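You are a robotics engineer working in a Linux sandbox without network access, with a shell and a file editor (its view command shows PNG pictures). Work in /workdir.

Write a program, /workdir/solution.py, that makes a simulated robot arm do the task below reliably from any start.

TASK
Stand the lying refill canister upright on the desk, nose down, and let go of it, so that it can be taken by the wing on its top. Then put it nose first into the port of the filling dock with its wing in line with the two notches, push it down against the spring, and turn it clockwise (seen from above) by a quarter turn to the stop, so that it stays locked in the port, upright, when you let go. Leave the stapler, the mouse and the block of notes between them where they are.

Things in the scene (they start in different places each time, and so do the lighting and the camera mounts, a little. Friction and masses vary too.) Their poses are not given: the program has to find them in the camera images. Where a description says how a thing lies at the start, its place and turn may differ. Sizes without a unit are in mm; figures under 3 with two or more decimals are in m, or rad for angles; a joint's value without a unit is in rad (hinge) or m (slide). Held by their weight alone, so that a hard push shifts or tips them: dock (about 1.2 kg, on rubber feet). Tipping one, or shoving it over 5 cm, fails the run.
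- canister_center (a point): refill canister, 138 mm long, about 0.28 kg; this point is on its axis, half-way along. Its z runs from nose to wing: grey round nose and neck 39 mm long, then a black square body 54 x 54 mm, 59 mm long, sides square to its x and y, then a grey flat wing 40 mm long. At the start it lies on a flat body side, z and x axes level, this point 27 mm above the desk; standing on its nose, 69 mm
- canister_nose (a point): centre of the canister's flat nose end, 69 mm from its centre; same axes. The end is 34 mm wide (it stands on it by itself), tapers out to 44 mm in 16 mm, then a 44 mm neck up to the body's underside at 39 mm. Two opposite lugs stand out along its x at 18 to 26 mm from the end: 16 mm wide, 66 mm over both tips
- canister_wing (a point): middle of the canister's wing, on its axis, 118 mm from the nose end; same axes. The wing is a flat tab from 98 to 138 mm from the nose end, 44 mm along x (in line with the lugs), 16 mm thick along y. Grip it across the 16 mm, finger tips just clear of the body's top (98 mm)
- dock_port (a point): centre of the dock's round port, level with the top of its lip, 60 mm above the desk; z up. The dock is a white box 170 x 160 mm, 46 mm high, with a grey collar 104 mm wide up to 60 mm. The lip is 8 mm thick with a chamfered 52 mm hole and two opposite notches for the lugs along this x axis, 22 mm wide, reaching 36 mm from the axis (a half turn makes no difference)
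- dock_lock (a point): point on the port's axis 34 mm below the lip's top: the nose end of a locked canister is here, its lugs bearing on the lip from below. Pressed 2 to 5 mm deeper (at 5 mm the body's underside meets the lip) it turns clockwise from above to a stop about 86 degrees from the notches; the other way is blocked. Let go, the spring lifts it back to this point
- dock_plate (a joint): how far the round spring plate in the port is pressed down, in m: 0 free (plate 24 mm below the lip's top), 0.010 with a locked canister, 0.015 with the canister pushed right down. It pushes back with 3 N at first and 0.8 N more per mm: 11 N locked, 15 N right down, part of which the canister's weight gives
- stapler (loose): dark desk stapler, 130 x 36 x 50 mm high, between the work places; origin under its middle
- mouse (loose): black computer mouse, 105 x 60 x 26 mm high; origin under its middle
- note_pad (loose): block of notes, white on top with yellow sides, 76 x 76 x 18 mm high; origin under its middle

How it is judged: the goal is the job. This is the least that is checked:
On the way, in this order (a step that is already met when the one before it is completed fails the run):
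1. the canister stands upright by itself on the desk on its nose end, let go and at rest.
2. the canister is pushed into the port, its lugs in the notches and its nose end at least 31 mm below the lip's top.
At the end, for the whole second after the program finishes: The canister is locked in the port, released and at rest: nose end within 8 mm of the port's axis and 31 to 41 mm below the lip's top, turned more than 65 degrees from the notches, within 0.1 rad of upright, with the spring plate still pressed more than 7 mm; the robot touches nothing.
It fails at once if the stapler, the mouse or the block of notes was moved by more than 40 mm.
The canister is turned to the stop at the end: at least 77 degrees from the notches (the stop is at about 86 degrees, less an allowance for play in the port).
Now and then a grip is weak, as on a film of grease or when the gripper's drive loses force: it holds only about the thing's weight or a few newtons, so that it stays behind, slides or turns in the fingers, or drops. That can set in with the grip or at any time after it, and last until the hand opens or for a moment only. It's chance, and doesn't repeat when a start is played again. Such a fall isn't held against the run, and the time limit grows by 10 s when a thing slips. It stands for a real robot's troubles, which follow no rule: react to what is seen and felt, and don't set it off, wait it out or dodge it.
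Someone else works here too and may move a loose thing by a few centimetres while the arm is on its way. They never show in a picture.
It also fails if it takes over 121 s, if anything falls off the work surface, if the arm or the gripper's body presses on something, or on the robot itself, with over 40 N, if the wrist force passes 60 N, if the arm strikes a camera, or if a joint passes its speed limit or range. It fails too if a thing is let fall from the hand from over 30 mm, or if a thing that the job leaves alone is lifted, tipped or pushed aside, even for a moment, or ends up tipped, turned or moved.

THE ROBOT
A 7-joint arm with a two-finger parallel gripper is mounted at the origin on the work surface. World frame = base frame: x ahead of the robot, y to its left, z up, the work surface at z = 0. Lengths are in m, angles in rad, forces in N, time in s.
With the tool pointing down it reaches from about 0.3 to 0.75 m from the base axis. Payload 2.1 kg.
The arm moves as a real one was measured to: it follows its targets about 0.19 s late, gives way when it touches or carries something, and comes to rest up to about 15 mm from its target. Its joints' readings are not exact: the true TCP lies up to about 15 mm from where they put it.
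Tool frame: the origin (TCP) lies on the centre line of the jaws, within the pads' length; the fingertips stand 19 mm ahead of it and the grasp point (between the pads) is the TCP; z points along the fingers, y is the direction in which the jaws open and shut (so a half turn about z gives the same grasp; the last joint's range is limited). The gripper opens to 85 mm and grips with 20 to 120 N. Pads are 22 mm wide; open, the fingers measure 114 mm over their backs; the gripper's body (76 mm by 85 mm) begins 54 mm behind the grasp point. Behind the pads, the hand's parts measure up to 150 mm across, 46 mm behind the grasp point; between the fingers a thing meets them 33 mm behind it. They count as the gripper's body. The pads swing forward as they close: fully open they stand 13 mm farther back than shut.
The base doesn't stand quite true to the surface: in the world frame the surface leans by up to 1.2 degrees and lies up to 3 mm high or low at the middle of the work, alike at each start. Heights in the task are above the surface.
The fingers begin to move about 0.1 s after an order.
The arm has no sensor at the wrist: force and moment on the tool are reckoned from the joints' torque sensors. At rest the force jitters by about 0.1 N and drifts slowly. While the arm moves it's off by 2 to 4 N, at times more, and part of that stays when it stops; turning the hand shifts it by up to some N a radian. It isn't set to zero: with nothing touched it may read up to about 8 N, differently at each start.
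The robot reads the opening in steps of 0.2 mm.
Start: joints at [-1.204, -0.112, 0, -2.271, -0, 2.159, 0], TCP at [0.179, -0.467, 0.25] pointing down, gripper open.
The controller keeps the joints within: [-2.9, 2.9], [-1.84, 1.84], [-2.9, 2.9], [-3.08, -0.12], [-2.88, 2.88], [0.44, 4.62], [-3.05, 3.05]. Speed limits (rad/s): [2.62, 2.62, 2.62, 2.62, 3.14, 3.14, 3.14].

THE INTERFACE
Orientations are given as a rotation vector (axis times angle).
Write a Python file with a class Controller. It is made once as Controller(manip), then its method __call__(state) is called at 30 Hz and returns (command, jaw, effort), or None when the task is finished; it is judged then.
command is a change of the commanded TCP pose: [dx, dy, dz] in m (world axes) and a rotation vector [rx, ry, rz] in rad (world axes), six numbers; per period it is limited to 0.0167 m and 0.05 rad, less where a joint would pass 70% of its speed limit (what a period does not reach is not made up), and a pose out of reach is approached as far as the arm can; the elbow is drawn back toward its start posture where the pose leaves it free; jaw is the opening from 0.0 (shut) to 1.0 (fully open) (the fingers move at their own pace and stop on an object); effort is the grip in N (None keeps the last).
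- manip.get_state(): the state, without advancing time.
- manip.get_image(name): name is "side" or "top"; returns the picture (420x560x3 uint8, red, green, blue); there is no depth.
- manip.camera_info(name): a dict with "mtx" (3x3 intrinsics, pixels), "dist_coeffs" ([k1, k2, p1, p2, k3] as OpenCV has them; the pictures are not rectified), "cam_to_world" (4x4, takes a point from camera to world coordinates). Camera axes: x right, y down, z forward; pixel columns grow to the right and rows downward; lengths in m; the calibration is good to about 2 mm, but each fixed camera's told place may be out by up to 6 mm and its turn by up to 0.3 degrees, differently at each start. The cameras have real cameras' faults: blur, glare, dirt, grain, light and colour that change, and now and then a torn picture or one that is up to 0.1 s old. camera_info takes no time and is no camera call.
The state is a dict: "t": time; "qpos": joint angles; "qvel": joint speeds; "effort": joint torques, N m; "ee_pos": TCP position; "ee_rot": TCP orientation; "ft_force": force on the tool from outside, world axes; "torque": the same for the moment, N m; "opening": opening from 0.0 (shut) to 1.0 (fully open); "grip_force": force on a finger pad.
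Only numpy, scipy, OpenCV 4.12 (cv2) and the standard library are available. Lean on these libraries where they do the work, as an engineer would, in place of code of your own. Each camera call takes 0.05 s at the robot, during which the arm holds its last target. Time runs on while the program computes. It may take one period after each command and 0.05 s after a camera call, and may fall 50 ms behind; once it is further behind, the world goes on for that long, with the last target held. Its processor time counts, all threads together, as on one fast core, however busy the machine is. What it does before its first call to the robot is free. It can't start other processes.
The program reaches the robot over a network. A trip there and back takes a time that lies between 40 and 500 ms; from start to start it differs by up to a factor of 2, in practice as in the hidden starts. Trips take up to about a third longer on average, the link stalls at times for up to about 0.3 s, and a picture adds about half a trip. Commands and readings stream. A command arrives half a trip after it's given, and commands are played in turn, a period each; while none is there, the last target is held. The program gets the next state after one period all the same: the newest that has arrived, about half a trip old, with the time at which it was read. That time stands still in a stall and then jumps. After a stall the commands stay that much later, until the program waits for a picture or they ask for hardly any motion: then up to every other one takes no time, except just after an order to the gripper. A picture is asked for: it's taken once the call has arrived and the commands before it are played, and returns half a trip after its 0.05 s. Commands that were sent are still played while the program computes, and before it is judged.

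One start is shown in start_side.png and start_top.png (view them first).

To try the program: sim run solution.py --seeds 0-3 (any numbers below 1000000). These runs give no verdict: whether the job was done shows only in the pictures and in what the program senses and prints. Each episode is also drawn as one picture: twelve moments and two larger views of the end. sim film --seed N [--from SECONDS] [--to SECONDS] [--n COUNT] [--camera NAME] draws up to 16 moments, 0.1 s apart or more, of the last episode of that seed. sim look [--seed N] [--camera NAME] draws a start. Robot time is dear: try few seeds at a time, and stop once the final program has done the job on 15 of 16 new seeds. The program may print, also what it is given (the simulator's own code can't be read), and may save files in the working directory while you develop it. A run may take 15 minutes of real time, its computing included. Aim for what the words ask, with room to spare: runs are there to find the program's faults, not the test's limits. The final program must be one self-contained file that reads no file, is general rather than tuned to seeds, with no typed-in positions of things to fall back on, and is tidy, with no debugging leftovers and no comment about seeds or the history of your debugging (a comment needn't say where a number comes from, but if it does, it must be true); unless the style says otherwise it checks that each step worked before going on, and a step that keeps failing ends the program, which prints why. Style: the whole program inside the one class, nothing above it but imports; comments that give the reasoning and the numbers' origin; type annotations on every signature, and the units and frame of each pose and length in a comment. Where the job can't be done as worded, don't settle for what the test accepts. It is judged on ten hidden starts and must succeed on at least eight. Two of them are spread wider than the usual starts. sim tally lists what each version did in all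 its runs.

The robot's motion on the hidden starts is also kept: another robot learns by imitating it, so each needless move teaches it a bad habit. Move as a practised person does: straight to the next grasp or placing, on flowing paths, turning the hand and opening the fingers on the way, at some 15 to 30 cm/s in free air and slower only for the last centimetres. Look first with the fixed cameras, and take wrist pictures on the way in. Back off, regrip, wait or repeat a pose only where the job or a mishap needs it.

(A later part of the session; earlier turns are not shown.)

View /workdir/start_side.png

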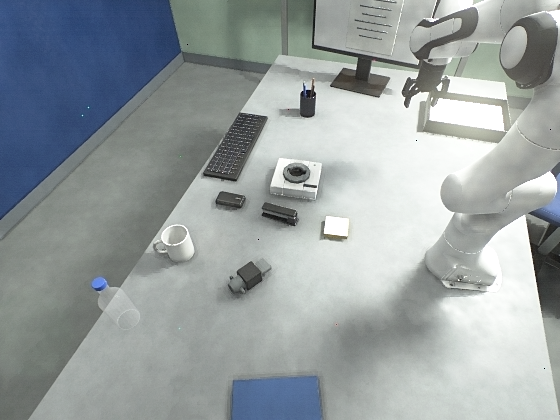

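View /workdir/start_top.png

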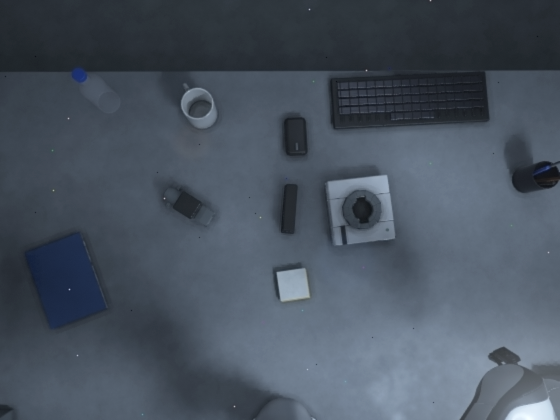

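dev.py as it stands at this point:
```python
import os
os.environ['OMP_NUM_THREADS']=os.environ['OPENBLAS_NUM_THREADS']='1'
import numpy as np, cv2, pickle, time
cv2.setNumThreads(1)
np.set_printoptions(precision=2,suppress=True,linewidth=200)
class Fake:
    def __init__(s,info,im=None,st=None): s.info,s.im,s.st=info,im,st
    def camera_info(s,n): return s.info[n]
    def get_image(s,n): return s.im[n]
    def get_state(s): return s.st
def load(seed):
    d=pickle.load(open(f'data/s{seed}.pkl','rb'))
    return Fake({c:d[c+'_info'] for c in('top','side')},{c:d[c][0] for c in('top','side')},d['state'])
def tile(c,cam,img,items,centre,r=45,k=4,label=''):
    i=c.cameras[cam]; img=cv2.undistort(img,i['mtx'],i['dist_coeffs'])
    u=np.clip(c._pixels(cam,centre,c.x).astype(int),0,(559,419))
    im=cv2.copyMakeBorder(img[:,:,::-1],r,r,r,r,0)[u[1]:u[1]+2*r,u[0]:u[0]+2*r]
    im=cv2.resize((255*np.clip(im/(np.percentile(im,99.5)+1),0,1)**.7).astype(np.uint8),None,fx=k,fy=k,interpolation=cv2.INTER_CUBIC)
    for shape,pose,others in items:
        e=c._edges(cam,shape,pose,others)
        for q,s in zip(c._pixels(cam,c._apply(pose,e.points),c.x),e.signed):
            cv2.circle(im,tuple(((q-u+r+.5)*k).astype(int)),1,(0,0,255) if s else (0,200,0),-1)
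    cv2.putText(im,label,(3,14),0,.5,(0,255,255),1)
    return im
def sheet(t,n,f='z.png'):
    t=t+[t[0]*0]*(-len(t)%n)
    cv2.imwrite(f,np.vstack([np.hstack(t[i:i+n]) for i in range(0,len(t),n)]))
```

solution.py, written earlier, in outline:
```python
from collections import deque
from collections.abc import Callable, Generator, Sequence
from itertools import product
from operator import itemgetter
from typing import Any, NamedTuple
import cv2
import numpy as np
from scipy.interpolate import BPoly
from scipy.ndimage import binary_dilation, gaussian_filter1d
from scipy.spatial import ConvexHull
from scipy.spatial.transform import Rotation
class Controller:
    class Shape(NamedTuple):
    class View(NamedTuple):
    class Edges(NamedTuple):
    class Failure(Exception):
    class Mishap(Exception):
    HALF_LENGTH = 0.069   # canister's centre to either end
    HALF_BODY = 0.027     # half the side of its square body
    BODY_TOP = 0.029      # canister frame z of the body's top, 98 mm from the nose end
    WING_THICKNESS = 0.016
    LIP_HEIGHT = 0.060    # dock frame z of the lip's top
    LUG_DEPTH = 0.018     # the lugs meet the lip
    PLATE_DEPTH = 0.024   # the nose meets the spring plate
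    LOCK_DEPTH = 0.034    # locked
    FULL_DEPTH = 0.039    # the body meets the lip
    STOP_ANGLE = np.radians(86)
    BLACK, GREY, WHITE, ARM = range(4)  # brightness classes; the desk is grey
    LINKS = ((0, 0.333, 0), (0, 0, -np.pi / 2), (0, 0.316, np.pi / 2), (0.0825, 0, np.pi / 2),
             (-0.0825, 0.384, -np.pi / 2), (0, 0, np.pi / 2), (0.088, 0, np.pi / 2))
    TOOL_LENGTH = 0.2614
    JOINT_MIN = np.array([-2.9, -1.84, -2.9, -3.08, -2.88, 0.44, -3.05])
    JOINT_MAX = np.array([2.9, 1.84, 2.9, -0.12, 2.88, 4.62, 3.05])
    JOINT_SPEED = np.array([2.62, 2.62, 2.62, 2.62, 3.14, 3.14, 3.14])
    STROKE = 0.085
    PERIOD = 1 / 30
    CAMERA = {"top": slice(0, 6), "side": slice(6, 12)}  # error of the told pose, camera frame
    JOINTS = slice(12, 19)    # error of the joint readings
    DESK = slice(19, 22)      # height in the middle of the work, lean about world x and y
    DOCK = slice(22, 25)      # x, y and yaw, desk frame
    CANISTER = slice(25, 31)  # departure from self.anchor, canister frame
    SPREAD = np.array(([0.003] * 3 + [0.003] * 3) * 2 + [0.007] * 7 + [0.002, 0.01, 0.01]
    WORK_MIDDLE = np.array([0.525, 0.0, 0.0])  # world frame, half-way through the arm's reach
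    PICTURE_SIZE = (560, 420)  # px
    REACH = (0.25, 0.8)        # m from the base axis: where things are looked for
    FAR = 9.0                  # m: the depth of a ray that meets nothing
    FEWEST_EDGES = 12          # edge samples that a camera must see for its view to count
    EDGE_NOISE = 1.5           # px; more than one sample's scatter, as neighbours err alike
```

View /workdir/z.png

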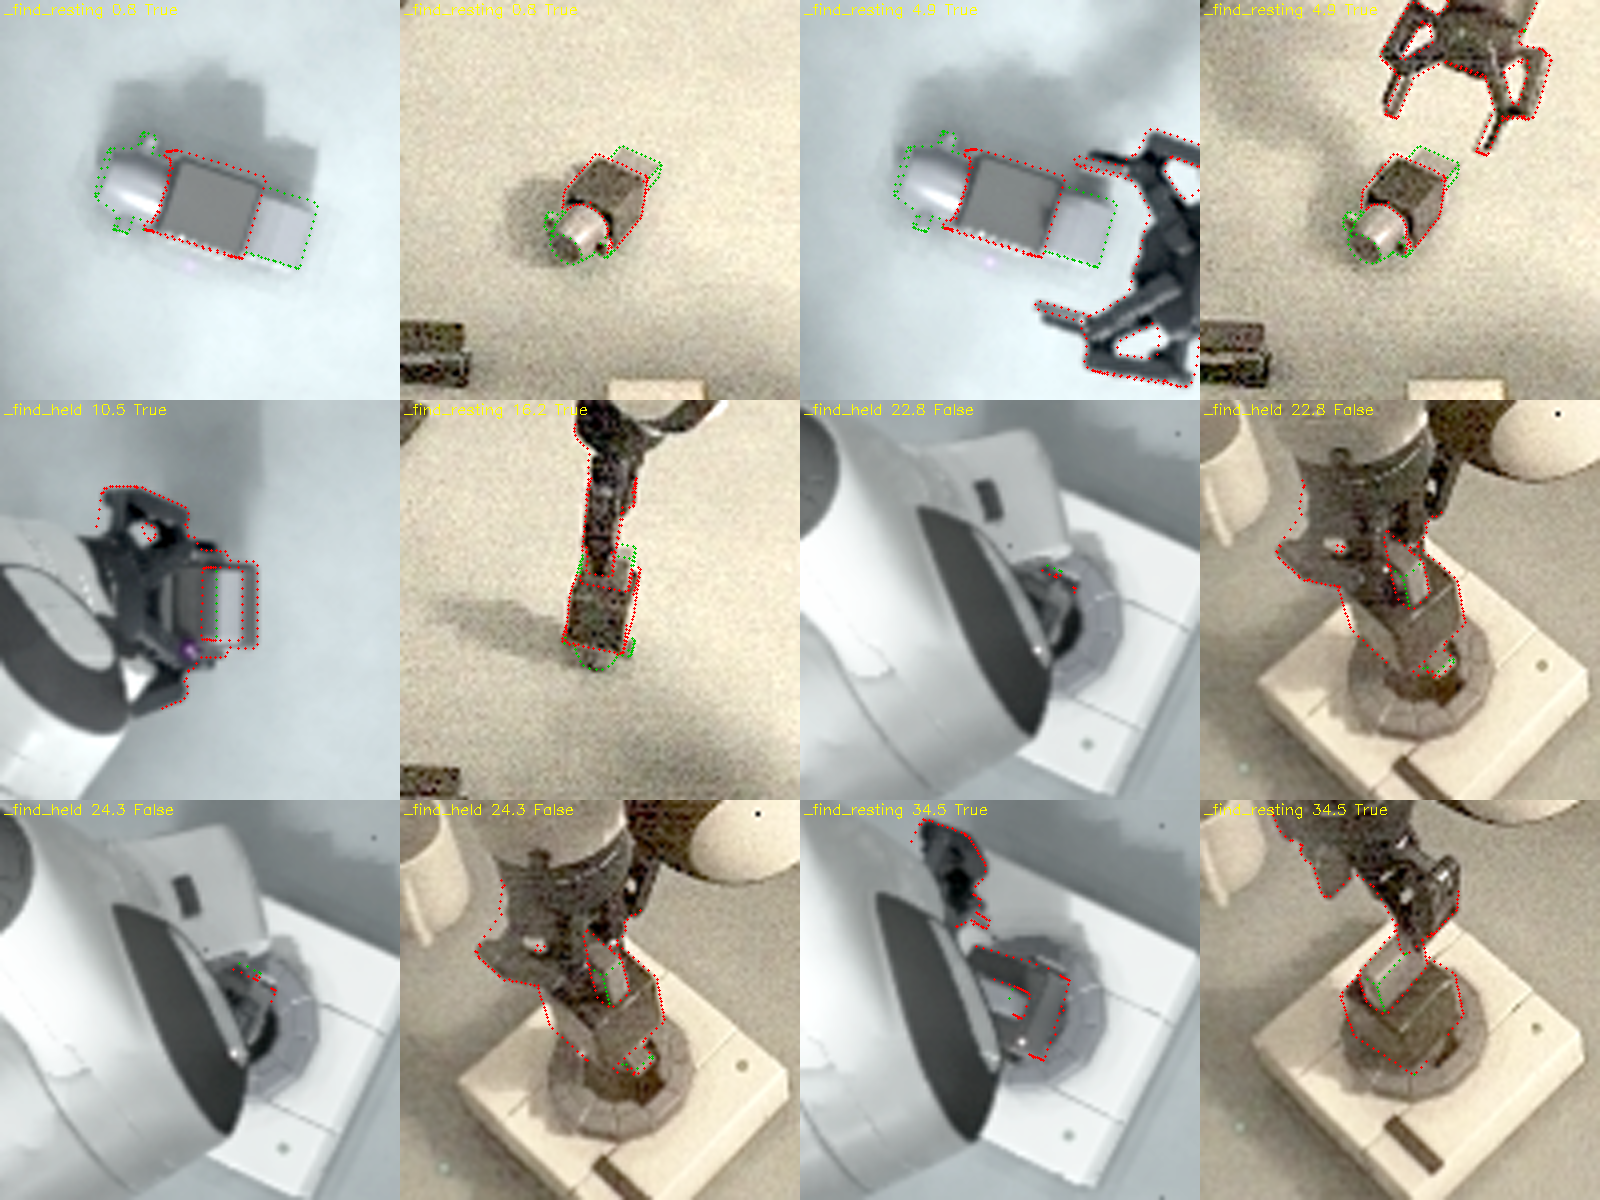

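```bash
cd /workdir; cat > t10.py <<'E'
from dev import *
from solution import Controller as C
import sys
np.set_printoptions(precision=1)
d=pickle.load(open('data/r4.pkl','rb'));L=d['log']
def jac(q):
    l=C._links(q);a=l[:7,:3,2];return np.c_[np.cross(a,l[7,:3,3]-l[:7,:3,3]),a].T,l[7]
# joint error (min norm) against delayed command
for i in range(20,len(L),4):
    st=L[i]['st']
    if not(5<st['t']<7.6 or 16.4<st['t']<18.5 or 24<st['t']<26.5):continue
    J,T=jac(st['qpos']);e=np.linalg.pinv(J)@C._step(T,L[i-15]['cmd'])
    print('%.2f'%st['t'],L[i]['ph'][-12:],'e',e*1e3,'qd',st['qvel']*1e3)
m=Fake(d['info'],None,L[0]['st']);c=C(m)
e=d['ev'][-1];m.st=e['st'];m.im={n:im for n,im,_ in d['pics'][-2:]};v=[c._view(n) for n in('top','side')]
print('dock',np.degrees([d['ev'][0]['post'][0][24],e['pre'][0][24],e['post'][0][24]]))
for vs in (v[:1],v[1:],v):
  o=[]
  for a in range(74,96,4):
    c.x,c.cov,c.anchor=[z.copy() for z in e['post'][:3]];c.carrier=c._desk
    c._find_resting(vs,[c._in_port(.034,np.radians(a))],.004,1);o.append('%.1f'%np.degrees(c._port_place()[2]))
  print(o)
E
python3 t10.py
```

View /workdir/pics/film_22_4.png

```bash
cd /workdir; ls pics; cat last.log
```

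```text
5.13 and_up/reach e [ -2.1 -10.9   2.8  -2.9  18.4   4.6   6.3] qd [ 0.4  0.3  1.6 -0.3 -0.2 -0.2 -0.6]
5.22 and_up/reach e [-1.2 -1.2  2.8 -1.3 19.  11.9  2.3] qd [ 0.5  0.4 -0.4 -0.1 -0.1  1.   0.3]
5.42 and_up/reach e [-1.1 -0.   2.7 -0.  18.7 12.   2.4] qd [-0.8 -0.2  0.3 -0.2 -0.9 -0.7  1. ]
5.51 and_up/reach e [-1.1  0.3  2.7  0.3 18.7 12.   2.3] qd [ 0.2  0.7  0.9  0.8  0.2 -0.5 -1.5]
5.58 and_up/reach e [-1.   4.2  2.5  2.4 18.6 13.7  1.4] qd [-0.3  0.2  1.5 -0.5 -0.3  0.5  1.2]
5.81 and_up/reach e [-0.3 21.6  1.9 10.7 19.6 22.7 -3. ] qd [ 0.5  6.8  1.  -0.5 -0.3 12.8  0.2]
5.93 and_up/reach e [  0.7  44.6   3.3  18.7  25.4  35.7 -11.8] qd [  0.7  82.    9.1  12.4   8.4 114.9  -0.6]
6.08 and_up/reach e [  1.1  51.    7.2  16.2  32.5  42.4 -22.1] qd [ -0.2 182.2  40.5  16.4  55.2 198.   -0.8]
6.22 and_up/reach e [  1.7  41.9  10.1   9.6  32.6  40.8 -25.9] qd [ -0.6 216.9  74.3   1.1  83.3 218.8 -61.4]
6.31 and_up/reach e [  7.   40.9  13.3   1.5  32.2  49.2 -26.9] qd [  0.4 208.7  88.3  -0.9  59.4 194.6 -58.8]
6.49 and_up/reach e [  4.4  20.   11.2  -5.7  26.5  39.8 -22.1] qd [ 37.7 156.2  72.1  -0.2  40.9 150.6 -30.1]
6.57 and_up/reach e [  3.5  15.1  10.5  -9.3  25.2  38.9 -22.3] qd [ 39.9 124.8  59.3   0.1  27.4 120.8 -17.4]
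6.69 up/grip/hold e [ -2.    4.9   6.8  -9.2  21.   28.6 -20.9] qd [19.8 62.1 35.2  0.8  0.8 53.7 -2.6]
6.87 up/grip/hold e [ -4.    0.9   5.1  -9.1  18.7  25.  -20.1] qd [-0.4 -2.3 -1.   0.7 -0.2  1.5 -2.3]
7.02 up/grip/hold e [ -3.7   1.5   4.9  -8.7  17.9  24.5 -20.3] qd [-0.8  0.1 -0.5  1.4 -0.3  1.6 -1.6]
7.16 up/grip/hold e [ -3.1   5.5   7.2 -10.9  23.1  32.2 -25.2] qd [  0.8   4.   13.    0.2   0.7  37.6 -15.8]
7.28 up/grip/hold e [ -4.5   5.1   7.  -11.5  23.9  29.5 -24.9] qd [-0.5 16.5 20.2 -0.1  0.2 34.7 -6.1]
7.42 up/grip/hold e [ -5.6   3.5   6.3 -11.3  23.2  27.2 -24. ] qd [-2.8  4.2  3.5 -9.3 24.   5.1 -6.9]
7.55 tand_up/move e [ -5.5   3.7   5.9 -11.2  21.8  25.6 -23.5] qd [ 0.3  0.6  0.6  0.2  0.6  0.2 -1.9]
16.49 e_wing/reach e [ -0.5 -15.1   0.1 -21.5  18.1  26.9   8.6] qd [-2.4 -0.5 -0.3 -0.6  0.9  0.4  0.2]
16.65 e_wing/reach e [ -0.5 -15.2   0.  -21.8  17.9  27.    8.6] qd [-0.  -0.3  0.2 -0.1  1.1  0.  -0.5]
16.79 e_wing/reach e [ -0.6 -15.3  -0.1 -22.2  17.7  26.9   8.3] qd [-21.7  -0.9  22.4   1.4   0.3   0.6   0.3]
16.90 e_wing/reach e [ -1.5 -12.4  -0.8 -21.6  18.4  29.    5.6] qd [-40.8   0.1  31.1  -2.2   4.9  20.6  -0.7]
17.02 e_wing/reach e [ -4.5   0.3  -3.  -19.6  23.   39.3  -7.4] qd [-57.6   2.9  20.5 -34.   20.2  87.   -1.3]
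17.16 e_wing/reach e [ -7.4  18.2  -4.  -21.6  33.2  60.6 -29.4] qd [-68.9  56.   16.2 -63.8  62.7 211.1 -23.7]
17.27 e_wing/reach e [ -6.8  32.1  -1.9 -20.7  34.8  67.5 -34.4] qd [ -80.6  135.2   24.4  -86.6   92.4  289.1 -100.2]
17.40 e_wing/reach e [ -4.7  33.2   1.5 -12.7  30.   55.5 -29.8] qd [-66.2 189.   39.5 -59.3  48.5 240.1 -61.6]
17.49 e_wing/reach e [ -4.1  26.3   2.6  -5.5  24.7  39.9 -27.8] qd [-49.2 185.3  45.7 -15.6  10.8 157.9 -29.3]
17.72 ng/grip/hold e [ -5.1   3.4   2.1  -1.3  19.8  19.8 -24.7] qd [-30.8  34.8  39.8   0.6  -1.3   2.5 -10.1]
17.85 ng/grip/hold e [ -5.1   3.9   1.3   1.5  16.3  16.2 -23.4] qd [-32.5   0.2  35.2  -1.    0.3  -1.1 -11.6]
17.98 ng/grip/hold e [ -4.9   6.7   1.1   3.7  14.5  15.2 -23. ] qd [-34.5   0.8  32.9  -0.1  -0.2  -0.8 -16.8]
18.11 ng/grip/hold e [ -5.7  15.6   1.7   5.2  17.8  22.9 -27.6] qd [-34.2   7.7  31.7  -1.2   0.2  -0.2 -31.7]
18.24 ng/grip/hold e [ -5.4  15.    1.9   5.9  18.3  22.7 -25.1] qd [-35.9  23.9  33.8  -0.1   0.7  16.  -24.1]
18.37 ng/grip/hold e [ -5.4  14.8   1.2   2.5  16.6  21.5 -22.9] qd [-29.3  11.1  30.3   3.9  -2.8   2.9  -0.8]
18.46 ng/grip/hold e [ -5.4  14.6   0.9   1.2  15.5  20.7 -22. ] qd [-27.6  -2.8  34.9   7.2  19.  -15.2  -0.1]
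24.54 insert e [ -0.7  -3.1   5.   19.5   6.7 -30.3 -10.3] qd [-1.3  1.  -1.   0.  -0.5 -0.4  0.8]
24.63 insert e [ -0.8  -2.7   4.9  20.    6.6 -29.8 -10.2] qd [-1.  -0.4 -1.1  0.6 -1.  -0.2  0.2]
24.77 insert e [ -0.7  -2.5   4.8  20.2   6.6 -29.8 -10.1] qd [-0.5  0.4 -0.6  0.9  1.4  0.2  0.1]
24.88 insert e [ -0.7  -2.5   4.8  20.2   6.6 -29.9 -10. ] qd [ 3.7 -0.7 -4.8  0.6  0.  -0.4 -1.6]
25.03 insert e [ -1.3  -1.8   6.5  21.7  10.  -31.8 -11.2] qd [ 55.8   0.2 -64.6   6.9   6.4  -0.1 -16.8]
25.16 insert e [ -3.1   6.6   9.   29.8  15.4 -36.7 -17.5] qd [ 66.1  -1.4 -70.9  17.2  67.9 -51.9 -64.6]
25.29 insert e [ -2.4  12.3   7.1  25.5  12.7 -24.2 -14. ] qd [ 67.6  19.5 -79.3  -0.1  57.3  -1.  -49.4]
25.46 insert/push e [ -2.5  10.8   6.4  18.4  11.2 -10.3 -11.3] qd [ 69.3  59.1 -83.6  -0.4  36.7   0.2 -26.2]
25.61 insert/push e [ -3.2   6.1   6.8  12.9  11.4   0.9 -10.7] qd [ 64.   62.4 -75.8   0.6  41.2  -0.3 -23.5]
25.73 insert/push e [ -3.8   2.4   7.   10.8  11.5   5.5 -10.7] qd [ 57.7  33.2 -67.3   5.2  43.5  53.6 -22.9]
25.87 insert/push e [ -4.    0.8   6.6   9.3  11.1   5.4 -10.4] qd [ 53.2  -0.7 -65.    4.7  37.6   0.2 -17.1]
25.98 insert/push e [-4.   5.   6.1  4.3 10.2 15.5 -9.9] qd [ 54.5  14.9 -65.6  -0.8  36.1  27.8 -16.7]
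26.13 insert/push e [ -4.4   5.4   6.4  -1.1  10.5  23.5 -10.2] qd [ 45.4  52.9 -55.9  -0.6  32.1  72.5 -19.3]
26.26 insert/push e [ -4.9   2.5   6.9  -6.5  10.9  29.8 -10.3] qd [ 42.1  72.9 -52.9   0.7  33.4  94.7 -22.5]
26.39 insert/push e [ -5.1  -3.    7.  -11.5  10.6  30.7  -9.8] qd [ 37.8  64.  -48.1  -0.1  28.2  84.4 -18.4]
dock [155.8 155.9 155. ]
['80.6', '82.3', '83.7', '84.7', '85.2', '86.1']
['80.3', '81.6', '83.5', '85.1', '86.4', '88.5']
['82.5', '83.5', '84.1', '84.9', '85.2', '86.0']
```

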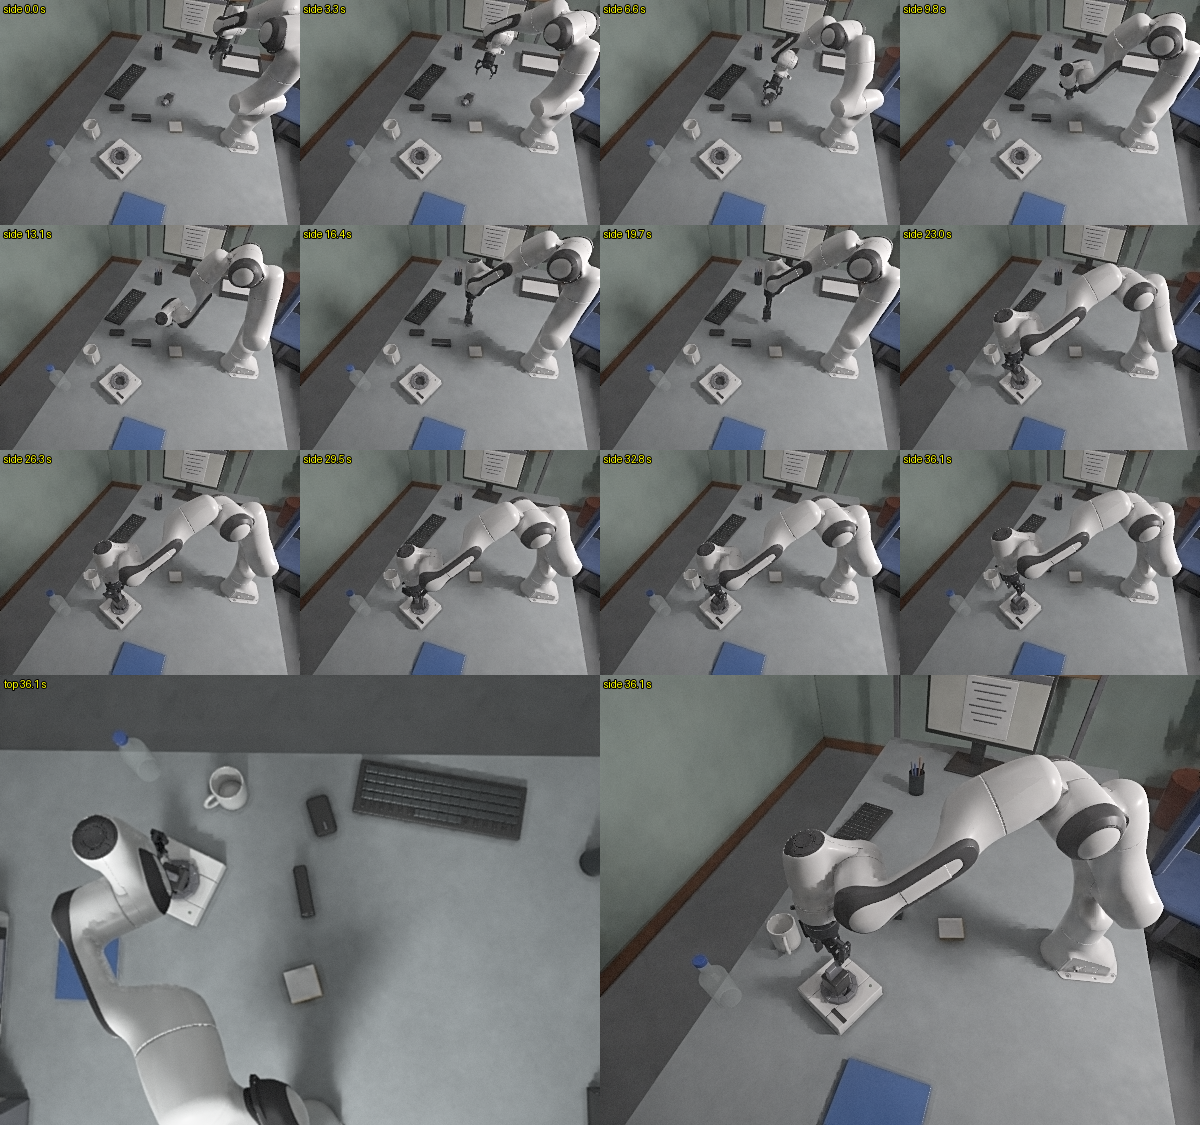

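```text
film_20_3.png
film_20_7.png
film_21_4.png
film_22_4.png
look_1.png
look_2.png
look_3.png
seed 4: ran (36.09 s, 1.36 s of it while the program computed)
  peaks (forces smoothed over 0.04 s; joint_speed as a share of its limit): {'wrist_N': 25.49, 'joint_speed': 0.52}
  printed:
    The held canister doesn't show clearly; going on by feel.
    Locked at 34.5 s, 81 degrees from the notches.
    KEY 459471
seed 4 drawn, picture: /workdir/pics/film_22_4.png
1 run
```

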